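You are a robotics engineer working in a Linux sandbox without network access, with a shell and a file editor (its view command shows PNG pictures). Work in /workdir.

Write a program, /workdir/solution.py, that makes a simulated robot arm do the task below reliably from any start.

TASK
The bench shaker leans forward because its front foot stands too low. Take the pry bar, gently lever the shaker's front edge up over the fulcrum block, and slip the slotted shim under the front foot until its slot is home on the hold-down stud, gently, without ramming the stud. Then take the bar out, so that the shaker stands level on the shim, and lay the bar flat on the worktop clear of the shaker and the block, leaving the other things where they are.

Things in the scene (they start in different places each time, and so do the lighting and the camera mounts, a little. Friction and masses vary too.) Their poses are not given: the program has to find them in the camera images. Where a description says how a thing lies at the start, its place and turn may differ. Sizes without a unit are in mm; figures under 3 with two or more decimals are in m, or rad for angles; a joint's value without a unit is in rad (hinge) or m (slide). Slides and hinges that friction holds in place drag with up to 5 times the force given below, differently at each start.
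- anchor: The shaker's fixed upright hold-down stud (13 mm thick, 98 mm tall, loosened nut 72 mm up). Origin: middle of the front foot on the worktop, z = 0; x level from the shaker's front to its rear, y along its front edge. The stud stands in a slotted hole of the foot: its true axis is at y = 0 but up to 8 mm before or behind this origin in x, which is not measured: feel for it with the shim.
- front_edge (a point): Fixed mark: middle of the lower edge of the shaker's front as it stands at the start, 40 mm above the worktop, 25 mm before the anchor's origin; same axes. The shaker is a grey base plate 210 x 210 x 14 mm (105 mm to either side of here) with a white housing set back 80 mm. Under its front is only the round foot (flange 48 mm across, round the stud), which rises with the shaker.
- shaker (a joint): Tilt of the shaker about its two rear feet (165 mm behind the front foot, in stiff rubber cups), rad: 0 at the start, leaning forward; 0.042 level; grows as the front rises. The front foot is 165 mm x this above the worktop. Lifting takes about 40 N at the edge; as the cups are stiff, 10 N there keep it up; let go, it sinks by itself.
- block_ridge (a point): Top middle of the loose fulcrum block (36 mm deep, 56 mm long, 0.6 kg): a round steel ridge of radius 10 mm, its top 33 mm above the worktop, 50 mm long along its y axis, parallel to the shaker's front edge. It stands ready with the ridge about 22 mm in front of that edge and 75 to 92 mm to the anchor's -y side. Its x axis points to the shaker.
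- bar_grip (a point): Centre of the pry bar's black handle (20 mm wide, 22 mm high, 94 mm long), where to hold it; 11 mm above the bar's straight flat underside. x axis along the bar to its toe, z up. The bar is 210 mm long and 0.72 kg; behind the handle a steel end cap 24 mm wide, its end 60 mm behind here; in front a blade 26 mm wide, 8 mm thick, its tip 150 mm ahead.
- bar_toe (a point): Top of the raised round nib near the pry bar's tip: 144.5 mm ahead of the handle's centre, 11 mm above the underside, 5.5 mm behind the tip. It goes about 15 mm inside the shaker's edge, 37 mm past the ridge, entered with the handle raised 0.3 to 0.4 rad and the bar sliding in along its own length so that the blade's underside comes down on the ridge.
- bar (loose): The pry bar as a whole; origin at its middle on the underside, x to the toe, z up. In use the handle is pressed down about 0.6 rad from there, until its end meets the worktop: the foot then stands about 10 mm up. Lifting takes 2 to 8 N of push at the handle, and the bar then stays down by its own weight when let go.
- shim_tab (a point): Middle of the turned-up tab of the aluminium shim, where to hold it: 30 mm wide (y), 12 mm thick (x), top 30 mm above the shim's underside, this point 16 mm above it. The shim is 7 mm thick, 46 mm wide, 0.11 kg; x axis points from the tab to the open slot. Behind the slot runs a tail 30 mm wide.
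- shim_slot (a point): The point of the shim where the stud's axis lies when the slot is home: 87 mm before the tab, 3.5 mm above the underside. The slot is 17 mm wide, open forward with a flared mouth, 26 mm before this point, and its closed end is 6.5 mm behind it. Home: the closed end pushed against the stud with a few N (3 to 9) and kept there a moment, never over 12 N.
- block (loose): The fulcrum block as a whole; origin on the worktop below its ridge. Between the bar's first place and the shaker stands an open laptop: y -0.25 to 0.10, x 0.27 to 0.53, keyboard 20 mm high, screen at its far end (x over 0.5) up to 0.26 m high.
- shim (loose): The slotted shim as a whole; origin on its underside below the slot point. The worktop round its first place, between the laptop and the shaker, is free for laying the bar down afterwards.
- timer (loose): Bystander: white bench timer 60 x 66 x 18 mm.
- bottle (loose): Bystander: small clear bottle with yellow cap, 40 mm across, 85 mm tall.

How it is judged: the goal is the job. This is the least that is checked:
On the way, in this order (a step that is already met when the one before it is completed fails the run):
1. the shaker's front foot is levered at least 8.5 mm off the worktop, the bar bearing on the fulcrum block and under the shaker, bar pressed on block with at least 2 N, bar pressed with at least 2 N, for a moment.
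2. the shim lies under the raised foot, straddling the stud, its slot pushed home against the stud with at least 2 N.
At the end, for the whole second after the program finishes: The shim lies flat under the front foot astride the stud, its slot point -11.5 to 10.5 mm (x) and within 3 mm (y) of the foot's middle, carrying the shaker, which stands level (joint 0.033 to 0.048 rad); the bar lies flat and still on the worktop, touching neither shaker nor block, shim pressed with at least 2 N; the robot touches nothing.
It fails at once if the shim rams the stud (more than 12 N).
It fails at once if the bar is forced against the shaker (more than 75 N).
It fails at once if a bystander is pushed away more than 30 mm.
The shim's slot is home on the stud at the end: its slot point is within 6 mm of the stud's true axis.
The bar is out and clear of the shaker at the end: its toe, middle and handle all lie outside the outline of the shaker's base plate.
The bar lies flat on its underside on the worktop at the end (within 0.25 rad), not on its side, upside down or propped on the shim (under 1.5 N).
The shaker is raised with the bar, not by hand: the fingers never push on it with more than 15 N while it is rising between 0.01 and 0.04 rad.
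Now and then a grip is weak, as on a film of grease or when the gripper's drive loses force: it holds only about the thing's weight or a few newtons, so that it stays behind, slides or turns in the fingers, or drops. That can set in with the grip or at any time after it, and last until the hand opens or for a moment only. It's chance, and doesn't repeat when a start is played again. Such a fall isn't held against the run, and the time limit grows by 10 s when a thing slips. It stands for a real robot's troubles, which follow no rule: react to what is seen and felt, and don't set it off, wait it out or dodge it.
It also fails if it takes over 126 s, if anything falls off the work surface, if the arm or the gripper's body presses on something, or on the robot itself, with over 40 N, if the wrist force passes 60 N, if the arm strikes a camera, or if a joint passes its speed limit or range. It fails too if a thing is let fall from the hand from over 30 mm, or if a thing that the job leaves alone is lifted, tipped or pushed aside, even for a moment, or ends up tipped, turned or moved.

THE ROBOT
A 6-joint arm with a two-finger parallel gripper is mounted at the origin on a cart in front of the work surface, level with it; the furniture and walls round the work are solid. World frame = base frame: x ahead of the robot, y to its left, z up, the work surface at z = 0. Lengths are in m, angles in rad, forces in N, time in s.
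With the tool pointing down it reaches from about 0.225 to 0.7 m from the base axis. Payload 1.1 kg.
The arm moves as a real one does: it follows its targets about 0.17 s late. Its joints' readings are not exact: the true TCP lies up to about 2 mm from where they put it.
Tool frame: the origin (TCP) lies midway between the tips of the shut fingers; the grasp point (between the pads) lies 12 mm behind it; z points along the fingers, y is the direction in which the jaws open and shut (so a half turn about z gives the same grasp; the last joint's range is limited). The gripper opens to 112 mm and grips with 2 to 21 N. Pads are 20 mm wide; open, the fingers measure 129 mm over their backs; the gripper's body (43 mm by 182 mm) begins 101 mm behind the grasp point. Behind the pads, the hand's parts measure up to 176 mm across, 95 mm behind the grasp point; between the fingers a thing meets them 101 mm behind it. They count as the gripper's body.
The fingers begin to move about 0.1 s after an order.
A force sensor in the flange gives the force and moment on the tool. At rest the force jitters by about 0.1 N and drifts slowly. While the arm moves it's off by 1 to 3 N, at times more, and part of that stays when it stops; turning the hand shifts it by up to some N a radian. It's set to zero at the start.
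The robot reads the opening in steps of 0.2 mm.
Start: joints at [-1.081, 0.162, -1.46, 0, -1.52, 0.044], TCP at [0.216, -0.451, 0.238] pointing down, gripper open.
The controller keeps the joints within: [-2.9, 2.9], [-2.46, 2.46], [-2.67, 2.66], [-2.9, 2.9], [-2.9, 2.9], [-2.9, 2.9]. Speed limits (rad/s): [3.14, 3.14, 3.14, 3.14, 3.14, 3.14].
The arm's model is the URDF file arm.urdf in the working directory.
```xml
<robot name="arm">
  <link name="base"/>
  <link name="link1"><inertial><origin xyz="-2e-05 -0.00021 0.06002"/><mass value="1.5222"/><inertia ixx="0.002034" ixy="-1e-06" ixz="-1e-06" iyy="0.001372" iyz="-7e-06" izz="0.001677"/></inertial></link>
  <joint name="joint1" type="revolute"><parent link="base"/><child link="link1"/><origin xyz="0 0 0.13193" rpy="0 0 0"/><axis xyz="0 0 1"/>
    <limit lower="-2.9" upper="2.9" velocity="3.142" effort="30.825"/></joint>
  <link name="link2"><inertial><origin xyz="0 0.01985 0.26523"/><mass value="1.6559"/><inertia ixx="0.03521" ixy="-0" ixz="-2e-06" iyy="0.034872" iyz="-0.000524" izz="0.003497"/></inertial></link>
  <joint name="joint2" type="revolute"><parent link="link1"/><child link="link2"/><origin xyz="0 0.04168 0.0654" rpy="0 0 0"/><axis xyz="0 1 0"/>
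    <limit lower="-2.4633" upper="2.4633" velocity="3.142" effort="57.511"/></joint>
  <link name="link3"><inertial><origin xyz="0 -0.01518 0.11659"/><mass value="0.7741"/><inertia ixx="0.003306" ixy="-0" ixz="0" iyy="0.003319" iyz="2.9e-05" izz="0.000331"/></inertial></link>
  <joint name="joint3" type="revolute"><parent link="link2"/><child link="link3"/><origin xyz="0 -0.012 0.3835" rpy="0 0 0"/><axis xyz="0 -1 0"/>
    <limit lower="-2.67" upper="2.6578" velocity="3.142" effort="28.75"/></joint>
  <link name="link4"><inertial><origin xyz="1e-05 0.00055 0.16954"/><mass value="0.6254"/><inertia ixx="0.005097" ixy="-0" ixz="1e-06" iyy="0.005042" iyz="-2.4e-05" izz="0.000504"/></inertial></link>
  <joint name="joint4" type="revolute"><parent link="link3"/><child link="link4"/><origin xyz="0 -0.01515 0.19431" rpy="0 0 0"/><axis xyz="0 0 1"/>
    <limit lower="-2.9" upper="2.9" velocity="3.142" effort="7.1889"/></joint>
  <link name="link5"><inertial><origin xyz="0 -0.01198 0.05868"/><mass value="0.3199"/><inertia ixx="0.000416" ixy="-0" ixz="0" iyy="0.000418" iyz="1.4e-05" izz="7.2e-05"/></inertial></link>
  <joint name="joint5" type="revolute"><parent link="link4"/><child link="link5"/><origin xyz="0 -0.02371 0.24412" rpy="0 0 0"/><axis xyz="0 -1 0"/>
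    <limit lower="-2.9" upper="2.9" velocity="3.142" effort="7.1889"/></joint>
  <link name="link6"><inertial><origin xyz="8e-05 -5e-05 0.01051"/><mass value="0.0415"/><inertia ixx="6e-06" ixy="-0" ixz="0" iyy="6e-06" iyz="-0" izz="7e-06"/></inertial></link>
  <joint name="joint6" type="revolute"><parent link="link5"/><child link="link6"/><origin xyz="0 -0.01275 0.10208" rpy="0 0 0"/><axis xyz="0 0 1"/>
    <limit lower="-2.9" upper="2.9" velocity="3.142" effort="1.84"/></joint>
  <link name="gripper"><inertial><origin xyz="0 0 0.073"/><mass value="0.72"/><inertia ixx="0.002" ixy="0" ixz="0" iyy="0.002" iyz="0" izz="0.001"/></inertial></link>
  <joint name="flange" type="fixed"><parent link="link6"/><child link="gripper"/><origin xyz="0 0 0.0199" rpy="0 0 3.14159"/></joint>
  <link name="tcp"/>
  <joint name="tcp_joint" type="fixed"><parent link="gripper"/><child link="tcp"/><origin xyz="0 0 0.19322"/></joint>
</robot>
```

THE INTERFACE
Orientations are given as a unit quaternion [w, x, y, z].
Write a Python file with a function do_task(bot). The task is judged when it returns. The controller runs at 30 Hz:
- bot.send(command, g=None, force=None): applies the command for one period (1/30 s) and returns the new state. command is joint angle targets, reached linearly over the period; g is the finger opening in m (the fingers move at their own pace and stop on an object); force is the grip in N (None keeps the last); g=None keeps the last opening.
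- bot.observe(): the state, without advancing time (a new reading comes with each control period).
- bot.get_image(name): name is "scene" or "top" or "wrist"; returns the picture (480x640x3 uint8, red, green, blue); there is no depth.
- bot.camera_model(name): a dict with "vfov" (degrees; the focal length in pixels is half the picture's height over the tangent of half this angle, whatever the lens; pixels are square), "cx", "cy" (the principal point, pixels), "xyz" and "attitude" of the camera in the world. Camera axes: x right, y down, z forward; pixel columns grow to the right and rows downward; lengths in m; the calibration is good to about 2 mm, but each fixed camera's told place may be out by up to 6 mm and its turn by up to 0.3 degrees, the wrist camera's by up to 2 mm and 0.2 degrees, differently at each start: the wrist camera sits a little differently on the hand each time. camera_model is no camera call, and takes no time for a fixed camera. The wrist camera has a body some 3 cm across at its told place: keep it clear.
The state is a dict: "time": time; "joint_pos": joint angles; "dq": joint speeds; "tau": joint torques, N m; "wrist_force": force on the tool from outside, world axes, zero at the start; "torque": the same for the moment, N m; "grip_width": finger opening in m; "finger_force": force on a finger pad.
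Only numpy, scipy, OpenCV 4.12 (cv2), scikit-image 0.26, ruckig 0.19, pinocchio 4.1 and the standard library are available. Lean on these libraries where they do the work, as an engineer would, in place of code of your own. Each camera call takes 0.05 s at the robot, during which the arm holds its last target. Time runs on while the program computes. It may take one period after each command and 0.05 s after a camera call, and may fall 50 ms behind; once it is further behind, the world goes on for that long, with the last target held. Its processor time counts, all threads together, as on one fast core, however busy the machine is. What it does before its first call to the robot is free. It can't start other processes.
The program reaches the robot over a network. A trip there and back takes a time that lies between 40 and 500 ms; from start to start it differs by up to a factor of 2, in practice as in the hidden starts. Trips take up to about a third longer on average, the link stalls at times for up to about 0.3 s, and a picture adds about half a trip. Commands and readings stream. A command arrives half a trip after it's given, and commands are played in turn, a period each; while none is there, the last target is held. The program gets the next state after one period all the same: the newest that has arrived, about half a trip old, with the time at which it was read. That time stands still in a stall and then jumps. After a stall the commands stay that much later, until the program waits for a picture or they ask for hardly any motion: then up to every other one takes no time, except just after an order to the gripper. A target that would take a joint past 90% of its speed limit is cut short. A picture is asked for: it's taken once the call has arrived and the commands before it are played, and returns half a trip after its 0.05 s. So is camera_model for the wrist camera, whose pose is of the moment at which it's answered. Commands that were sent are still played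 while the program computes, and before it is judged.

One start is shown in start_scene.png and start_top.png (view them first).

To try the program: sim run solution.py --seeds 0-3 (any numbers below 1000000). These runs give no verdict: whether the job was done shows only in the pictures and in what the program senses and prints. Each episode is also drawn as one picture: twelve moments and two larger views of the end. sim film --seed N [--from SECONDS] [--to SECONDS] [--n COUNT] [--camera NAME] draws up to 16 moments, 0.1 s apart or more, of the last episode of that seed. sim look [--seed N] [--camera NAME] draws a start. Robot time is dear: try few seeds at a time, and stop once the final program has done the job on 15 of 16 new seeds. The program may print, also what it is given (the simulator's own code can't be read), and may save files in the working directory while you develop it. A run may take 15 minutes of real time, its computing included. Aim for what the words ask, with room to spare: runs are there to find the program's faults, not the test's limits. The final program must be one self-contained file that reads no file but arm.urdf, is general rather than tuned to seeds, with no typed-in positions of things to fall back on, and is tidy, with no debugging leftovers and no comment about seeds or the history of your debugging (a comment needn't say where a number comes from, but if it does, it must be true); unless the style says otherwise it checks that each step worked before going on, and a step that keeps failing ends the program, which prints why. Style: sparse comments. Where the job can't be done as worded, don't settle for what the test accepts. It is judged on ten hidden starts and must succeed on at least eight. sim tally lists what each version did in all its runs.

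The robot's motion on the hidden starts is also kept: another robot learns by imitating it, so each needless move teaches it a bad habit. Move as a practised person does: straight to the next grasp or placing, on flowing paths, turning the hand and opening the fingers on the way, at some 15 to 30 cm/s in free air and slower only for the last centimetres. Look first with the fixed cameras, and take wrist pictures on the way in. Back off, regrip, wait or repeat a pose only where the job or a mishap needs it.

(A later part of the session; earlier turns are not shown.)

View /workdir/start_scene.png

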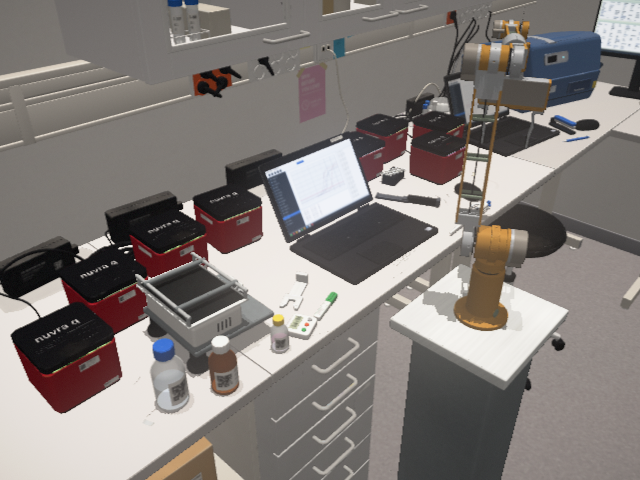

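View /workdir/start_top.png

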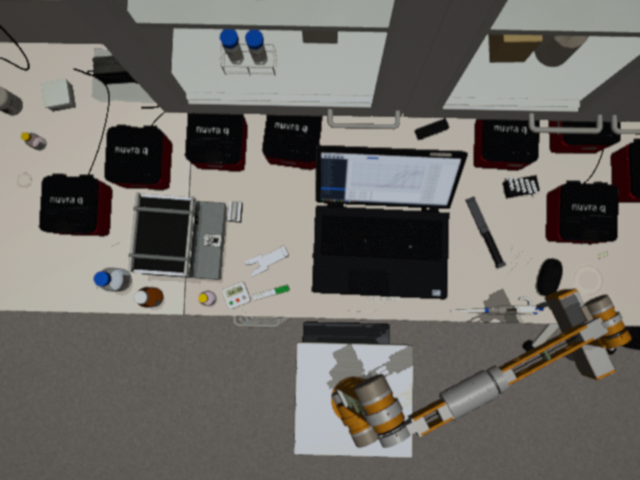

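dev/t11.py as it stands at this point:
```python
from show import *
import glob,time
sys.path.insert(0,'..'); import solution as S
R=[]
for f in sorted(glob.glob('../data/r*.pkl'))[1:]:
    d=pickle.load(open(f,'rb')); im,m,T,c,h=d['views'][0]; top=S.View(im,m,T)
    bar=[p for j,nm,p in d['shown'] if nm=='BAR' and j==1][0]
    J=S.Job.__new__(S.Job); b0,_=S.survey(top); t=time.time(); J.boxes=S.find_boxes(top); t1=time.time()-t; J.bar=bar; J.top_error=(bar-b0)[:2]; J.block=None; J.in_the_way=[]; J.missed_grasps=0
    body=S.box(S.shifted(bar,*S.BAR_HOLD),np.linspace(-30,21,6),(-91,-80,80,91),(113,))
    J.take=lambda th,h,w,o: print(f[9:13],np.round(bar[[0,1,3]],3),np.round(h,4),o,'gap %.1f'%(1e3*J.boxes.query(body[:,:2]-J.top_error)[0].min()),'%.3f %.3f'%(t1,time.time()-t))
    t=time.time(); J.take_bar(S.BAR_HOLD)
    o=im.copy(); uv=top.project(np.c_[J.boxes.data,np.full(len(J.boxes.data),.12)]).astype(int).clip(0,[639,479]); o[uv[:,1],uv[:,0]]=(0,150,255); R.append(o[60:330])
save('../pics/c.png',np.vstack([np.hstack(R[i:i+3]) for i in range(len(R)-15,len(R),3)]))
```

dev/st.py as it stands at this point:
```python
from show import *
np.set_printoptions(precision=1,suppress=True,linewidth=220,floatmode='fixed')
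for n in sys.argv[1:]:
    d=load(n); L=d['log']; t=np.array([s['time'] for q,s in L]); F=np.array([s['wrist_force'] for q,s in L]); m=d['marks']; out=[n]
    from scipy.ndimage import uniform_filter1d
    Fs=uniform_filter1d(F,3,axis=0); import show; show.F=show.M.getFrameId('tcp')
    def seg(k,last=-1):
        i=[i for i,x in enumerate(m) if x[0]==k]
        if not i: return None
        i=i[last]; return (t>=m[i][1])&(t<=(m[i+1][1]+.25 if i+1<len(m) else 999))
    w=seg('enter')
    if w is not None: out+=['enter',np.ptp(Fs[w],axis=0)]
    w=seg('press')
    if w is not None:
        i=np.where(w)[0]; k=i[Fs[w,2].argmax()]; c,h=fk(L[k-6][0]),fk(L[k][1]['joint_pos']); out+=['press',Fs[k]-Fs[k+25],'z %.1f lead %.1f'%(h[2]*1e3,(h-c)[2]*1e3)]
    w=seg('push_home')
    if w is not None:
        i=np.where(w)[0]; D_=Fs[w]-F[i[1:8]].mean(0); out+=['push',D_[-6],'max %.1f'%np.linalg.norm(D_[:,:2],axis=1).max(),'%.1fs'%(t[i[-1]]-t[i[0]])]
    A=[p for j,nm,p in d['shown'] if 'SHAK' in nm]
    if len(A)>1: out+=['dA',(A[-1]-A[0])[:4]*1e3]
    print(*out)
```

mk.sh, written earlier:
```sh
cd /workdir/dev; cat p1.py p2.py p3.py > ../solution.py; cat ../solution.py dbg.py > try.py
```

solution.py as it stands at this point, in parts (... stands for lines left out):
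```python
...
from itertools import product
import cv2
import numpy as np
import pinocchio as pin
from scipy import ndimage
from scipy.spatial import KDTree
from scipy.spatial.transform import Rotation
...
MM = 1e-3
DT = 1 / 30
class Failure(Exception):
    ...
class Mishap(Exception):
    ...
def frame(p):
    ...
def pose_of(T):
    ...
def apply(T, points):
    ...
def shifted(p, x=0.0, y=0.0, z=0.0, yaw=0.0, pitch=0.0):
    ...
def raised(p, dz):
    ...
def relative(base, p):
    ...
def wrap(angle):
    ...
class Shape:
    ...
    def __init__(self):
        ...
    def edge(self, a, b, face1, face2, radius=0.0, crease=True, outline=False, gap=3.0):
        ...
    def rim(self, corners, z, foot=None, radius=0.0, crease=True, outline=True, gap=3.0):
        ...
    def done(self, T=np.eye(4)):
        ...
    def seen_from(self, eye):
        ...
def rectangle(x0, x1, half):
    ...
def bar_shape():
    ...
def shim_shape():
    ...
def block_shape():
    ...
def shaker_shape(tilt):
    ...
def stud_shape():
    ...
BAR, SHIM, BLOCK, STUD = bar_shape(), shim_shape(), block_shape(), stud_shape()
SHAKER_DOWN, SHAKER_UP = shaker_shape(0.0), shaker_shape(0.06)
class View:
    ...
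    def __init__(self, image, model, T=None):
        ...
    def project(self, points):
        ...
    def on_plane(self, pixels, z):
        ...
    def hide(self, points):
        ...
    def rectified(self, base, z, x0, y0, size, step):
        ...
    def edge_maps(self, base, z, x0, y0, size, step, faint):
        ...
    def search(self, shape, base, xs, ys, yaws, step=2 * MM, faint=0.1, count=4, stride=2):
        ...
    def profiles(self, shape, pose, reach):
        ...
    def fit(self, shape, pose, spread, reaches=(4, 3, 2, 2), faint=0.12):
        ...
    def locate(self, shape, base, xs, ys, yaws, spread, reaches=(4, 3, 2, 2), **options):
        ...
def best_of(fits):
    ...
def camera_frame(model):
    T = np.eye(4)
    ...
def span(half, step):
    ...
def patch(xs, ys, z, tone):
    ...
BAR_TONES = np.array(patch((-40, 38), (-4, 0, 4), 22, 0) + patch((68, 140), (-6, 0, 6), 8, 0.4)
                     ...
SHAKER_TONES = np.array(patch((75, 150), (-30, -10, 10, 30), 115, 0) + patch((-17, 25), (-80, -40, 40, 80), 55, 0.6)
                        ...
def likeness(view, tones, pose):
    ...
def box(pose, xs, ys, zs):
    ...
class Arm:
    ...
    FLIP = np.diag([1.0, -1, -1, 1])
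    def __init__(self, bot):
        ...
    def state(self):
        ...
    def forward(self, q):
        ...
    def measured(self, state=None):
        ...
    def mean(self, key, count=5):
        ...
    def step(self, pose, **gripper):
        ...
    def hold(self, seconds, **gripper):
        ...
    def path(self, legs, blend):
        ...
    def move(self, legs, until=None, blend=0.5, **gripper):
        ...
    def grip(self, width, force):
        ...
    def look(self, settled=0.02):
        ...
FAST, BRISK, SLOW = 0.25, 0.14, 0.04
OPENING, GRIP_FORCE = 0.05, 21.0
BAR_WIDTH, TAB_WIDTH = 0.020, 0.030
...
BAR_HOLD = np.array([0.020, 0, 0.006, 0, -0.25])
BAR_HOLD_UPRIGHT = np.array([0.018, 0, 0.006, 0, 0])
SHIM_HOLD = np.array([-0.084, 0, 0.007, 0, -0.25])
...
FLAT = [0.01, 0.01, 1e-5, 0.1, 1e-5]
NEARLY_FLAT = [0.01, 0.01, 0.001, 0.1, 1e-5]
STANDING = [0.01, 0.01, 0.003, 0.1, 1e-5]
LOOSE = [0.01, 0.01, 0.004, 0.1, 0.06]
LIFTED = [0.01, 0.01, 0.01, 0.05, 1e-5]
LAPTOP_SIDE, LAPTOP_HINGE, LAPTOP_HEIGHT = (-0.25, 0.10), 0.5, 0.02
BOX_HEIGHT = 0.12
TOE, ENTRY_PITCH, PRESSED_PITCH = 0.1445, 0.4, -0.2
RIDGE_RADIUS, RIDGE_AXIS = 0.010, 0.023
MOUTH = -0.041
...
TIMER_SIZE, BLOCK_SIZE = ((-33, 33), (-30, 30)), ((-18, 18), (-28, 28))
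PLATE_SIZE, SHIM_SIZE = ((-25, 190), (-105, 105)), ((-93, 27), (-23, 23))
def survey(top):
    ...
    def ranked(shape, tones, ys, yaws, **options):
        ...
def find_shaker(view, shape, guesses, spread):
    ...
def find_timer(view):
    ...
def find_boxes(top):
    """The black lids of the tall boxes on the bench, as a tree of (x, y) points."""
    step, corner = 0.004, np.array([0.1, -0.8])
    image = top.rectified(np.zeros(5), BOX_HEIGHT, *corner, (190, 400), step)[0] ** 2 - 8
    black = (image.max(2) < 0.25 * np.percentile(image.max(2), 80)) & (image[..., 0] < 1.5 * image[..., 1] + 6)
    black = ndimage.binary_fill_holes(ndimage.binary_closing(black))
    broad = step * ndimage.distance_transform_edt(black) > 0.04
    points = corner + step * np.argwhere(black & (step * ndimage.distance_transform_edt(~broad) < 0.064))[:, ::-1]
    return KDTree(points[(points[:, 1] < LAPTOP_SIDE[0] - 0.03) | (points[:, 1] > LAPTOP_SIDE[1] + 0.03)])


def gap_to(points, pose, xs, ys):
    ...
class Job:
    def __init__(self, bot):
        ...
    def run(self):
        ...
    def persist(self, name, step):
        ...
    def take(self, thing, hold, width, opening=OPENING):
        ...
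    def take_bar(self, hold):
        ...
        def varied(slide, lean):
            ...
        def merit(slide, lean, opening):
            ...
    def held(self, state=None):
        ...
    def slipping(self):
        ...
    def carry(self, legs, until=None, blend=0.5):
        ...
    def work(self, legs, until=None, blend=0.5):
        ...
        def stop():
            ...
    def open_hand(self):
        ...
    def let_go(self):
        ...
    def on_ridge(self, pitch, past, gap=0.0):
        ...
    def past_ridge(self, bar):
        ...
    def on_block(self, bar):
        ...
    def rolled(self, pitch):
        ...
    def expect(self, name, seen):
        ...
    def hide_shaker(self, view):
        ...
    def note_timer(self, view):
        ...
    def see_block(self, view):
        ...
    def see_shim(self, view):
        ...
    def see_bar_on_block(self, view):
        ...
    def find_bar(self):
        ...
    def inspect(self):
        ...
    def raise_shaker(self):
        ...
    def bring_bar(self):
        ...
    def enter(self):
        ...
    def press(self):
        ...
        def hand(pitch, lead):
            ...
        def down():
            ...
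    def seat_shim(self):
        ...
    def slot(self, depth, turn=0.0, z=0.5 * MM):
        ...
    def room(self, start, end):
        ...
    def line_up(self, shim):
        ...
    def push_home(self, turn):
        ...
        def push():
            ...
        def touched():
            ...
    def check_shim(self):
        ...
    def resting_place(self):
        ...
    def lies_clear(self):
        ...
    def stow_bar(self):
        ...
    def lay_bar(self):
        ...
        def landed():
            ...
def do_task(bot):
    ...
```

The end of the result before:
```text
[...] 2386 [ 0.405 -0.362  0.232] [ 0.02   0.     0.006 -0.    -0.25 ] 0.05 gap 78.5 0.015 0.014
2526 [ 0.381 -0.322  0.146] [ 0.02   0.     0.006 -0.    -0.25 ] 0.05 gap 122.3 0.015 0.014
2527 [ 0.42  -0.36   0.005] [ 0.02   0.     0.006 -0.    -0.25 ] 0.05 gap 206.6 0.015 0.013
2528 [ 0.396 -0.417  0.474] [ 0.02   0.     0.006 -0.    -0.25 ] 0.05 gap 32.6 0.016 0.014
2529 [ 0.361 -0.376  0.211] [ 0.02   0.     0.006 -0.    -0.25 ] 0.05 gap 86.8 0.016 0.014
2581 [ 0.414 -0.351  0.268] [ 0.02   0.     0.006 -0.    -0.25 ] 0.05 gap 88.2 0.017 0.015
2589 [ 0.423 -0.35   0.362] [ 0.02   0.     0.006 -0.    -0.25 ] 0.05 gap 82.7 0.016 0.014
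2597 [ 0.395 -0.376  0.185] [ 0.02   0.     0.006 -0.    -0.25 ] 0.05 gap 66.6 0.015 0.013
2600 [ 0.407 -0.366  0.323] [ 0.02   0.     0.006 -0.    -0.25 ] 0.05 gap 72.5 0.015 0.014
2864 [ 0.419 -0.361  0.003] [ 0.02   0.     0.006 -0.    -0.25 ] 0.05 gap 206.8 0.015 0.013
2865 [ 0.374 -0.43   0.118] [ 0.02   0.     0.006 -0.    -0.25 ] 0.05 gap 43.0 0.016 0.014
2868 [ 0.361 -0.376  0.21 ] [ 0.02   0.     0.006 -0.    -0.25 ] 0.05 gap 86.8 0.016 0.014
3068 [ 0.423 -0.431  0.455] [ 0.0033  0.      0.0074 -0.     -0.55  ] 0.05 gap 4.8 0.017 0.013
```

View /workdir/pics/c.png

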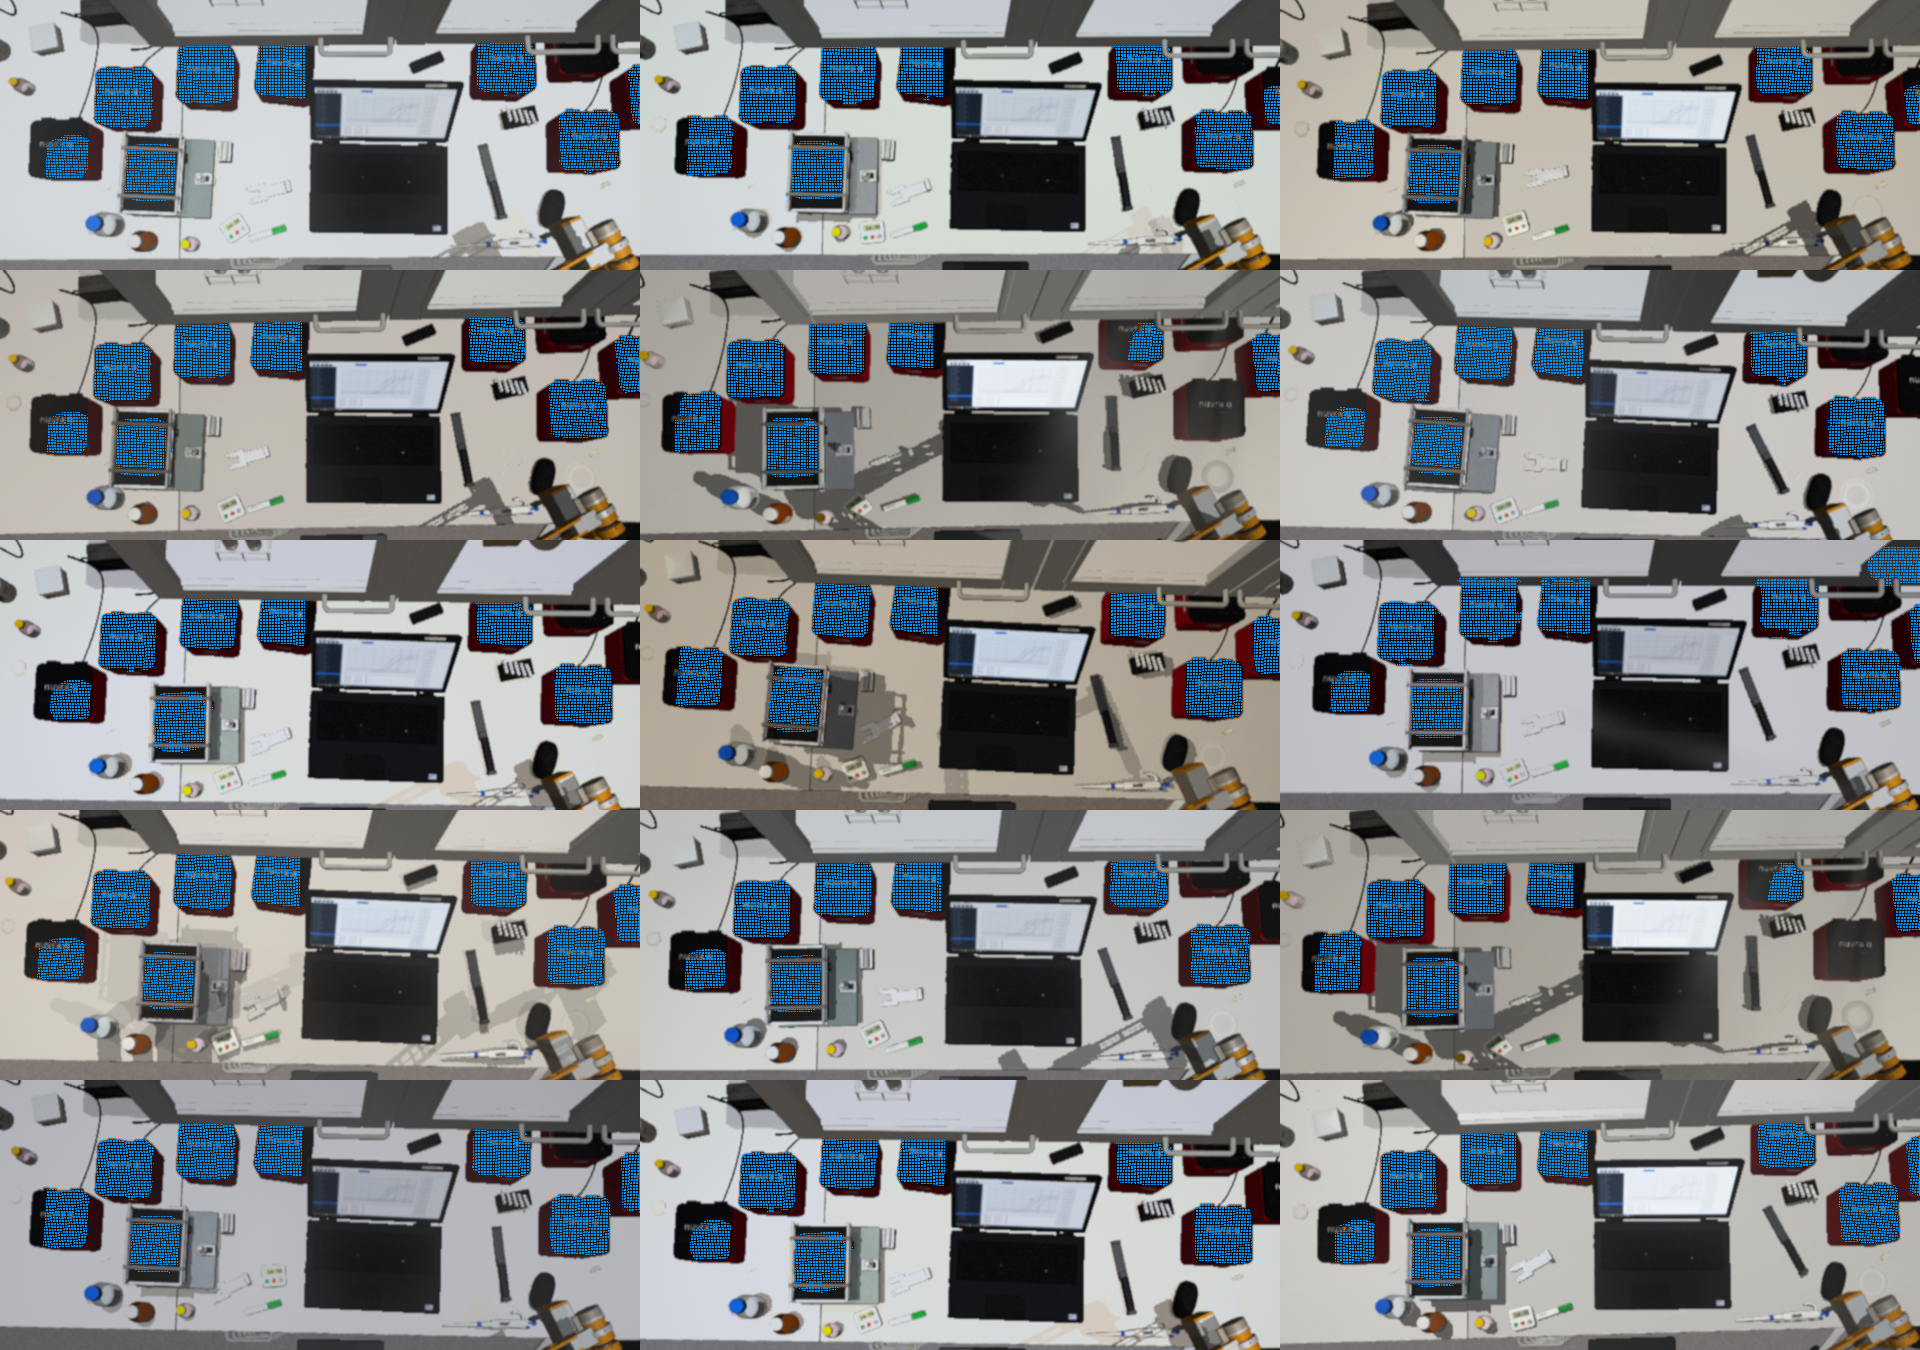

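```bash
cd /workdir/dev; sed -i 's/image.max(2) < 0.25 \* np/image.max(2) < 0.36 * np/' p3.py; sh mk.sh; python3 t11.py | awk '{print $1,$(NF-6),$(NF-5),$(NF-2)}' | paste -sd' ' ; cd ..; sim run dev/try.py --seeds 102 | tee /tmp/o | grep -v drawn; cd dev; p=$(grep -o 'data/r[0-9]*' /tmp/o | cut -c7-); python3 show.py $p; python3 st.py $p
```

View /workdir/pics/b.png

```text
1783 -0.25 ] 85.0 1803 -0.25 ] 117.8 1823 -0.25 ] 50.2 1940 -0.25 ] 84.9 1943 -0.25 ] 51.3 1944 -0.25 ] 89.6 1945 -0.25 ] 60.7 2106 -0.25 ] 63.2 2108 -0.25 ] 54.8 2111 -0.25 ] 101.2 2114 -0.25 ] 20.8 2204 -0.25 ] 105.2 2206 -0.25 ] 63.3 2208 -0.25 ] 30.2 2213 -0.25 ] 52.4 2380 -0.25 ] 82.2 2382 -0.25 ] 52.4 2384 -0.25 ] 70.1 2386 -0.25 ] 78.5 2526 -0.25 ] 122.3 2527 -0.25 ] 75.8 2528 -0.25 ] 32.6 2529 -0.25 ] 86.8 2581 -0.25 ] 88.2 2589 -0.25 ] 74.2 2597 -0.25 ] 65.0 2600 -0.25 ] 72.5 2864 -0.25 ] 75.8 2865 -0.25 ] 36.3 2868 -0.25 ] 86.8 3068 -0.55 ] 4.8
seed 102: ran (39.59 s, 0.73 s of it while the program computed)
  peaks (forces smoothed over 0.04 s; joint_speed as a share of its limit): {'wrist_N': 25.08, 'joint_speed': 0.4}
  printed:
    The foot is 11.1 mm up.
    The shim is home, -0.6 mm from where the stud was expected, under 6.0 N.
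    Done: the foot rests 7.4 mm up on the shim and the bar lies clear.
    data/r3215.pkl hold=[ 0.0033  0.      0.0074 -0.     -0.55  ] timer=[[-84.0, 152.0, -2915.0], [-83.0, 152.0, -2919.0]] stud=5.7 turn=0.0 home=[-0.5097 -1.0578 -3.6754]
    1bar:0.92 2bar:0.89 2shak:0.89 2bloc:0.86 3shak:0.82 3stud:0.80 3shim:0.82 4shim:0.81 5bar:0.87 5shim:0.86 6shak:0.85 6stud:0.95 6bar:0.86
1 run
find_bar 0.6
  v1 BAR 0.92 [ 0.4228 -0.4312 -0.0017  0.4552  0.    ] rel [-0.0088 -0.0049 -0.0017  0.002   0.    ]
take 3.2
bring_bar 5.4
  v2 BAR 0.89 [0.4637 0.2317 0.0932 1.5536 0.1352] rel [-0.0011  0.0011 -0.0018  0.0025 -0.0069]
  v2 BAR 0.88 [0.4635 0.2322 0.091  1.552  0.1257] rel [-0.0004  0.0014  0.0021  0.001  -0.0164]
  v2 BAR 0.85 [0.4641 0.2309 0.0973 1.561  0.2196] rel [-0.0028  0.0007  0.0018  0.0096 -0.0724]
  v2 BAR 0.51 [ 0.4637  0.2329  0.0935  1.5329 -0.0277] rel [-0.0002  0.0011 -0.0013 -0.0182 -0.0198]
  v2 SHAKER_DOWN 0.89 [ 0.429   0.4038 -0.0022  1.5592 -0.    ] rel [-0.004   0.0016 -0.0022  0.0083 -0.    ]
  v2 BLOCK 0.86 [ 0.5053  0.3578 -0.0023  1.598   0.    ] rel [-0.0451 -0.0768 -0.0001  0.0388  0.    ]
enter 10.0
press 11.9
open_hand 15.4
  -> press True
inspect 15.6
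  v3 SHAKER_UP 0.82 [ 0.4286  0.4044 -0.001   1.5582 -0.    ] rel [ 0.0006  0.0004  0.0022 -0.001   0.    ]
  v3 STUD 0.80 [ 0.4284  0.4085 -0.0022  1.5582  0.    ] rel [ 0.0041  0.0003  0.     -0.      0.    ]
  -> inspect 0.011095996143196753
  timer [-0.084   0.1519  0.0022 -2.9154 -0.    ]
  v3 SHIM 0.82 [ 0.4023  0.322  -0.0032  2.0722 -0.    ] rel [-0.0827  0.0253 -0.001   0.514   0.    ]
take 17.9
line_up 20.3
  v4 SHIM 0.81 [ 0.4242  0.3708 -0.0019  1.5876  0.0043] rel [ 0.0018  0.0009 -0.0003  0.0254  0.0037]
  -> line_up 0.0
push_home 22.2
open_hand 26.9
check_shim 27.0
  v5 BAR 0.87 [ 0.5109  0.256   0.0117  1.6165 -0.196 ] rel [ 0.0041 -0.0028  0.0013  0.0181  0.004 ]
  v5 SHIM 0.86 [ 0.4296  0.4072 -0.0025  1.5638 -0.    ] rel [-0.0013 -0.0009 -0.0003  0.0056 -0.    ]
resting_place 29.0
  -> resting_place [ 0.512   0.1953 -0.      1.1582 -0.    ]
take 29.0
open_hand 35.4
inspect 35.6
  v6 SHAKER_UP 0.85 [ 0.4287  0.4028 -0.0051  1.5565 -0.    ] rel [-0.0016 -0.     -0.0019 -0.0017 -0.    ]
  v6 STUD 0.95 [ 0.4282  0.4085 -0.0022  1.5565 -0.    ] rel [ 0.0057  0.0005 -0.      0.     -0.    ]
  -> inspect 0.007395536140870289
  timer [-0.0827  0.1517  0.0022 -2.9193 -0.    ]
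  v6 BAR 0.86 [ 0.5168  0.1979 -0.005   1.1668 -0.01  ] rel [ 0.0043 -0.0033 -0.0028  0.0086 -0.01  ]
3215 enter [2.0 1.4 1.5] press [-4.3 -4.1 24.7] z 16.1 lead 2.9 push [-0.2 -6.5  2.5] max 6.7 5.0s dA [-0.3 -1.0 -2.9 -2.7]
```

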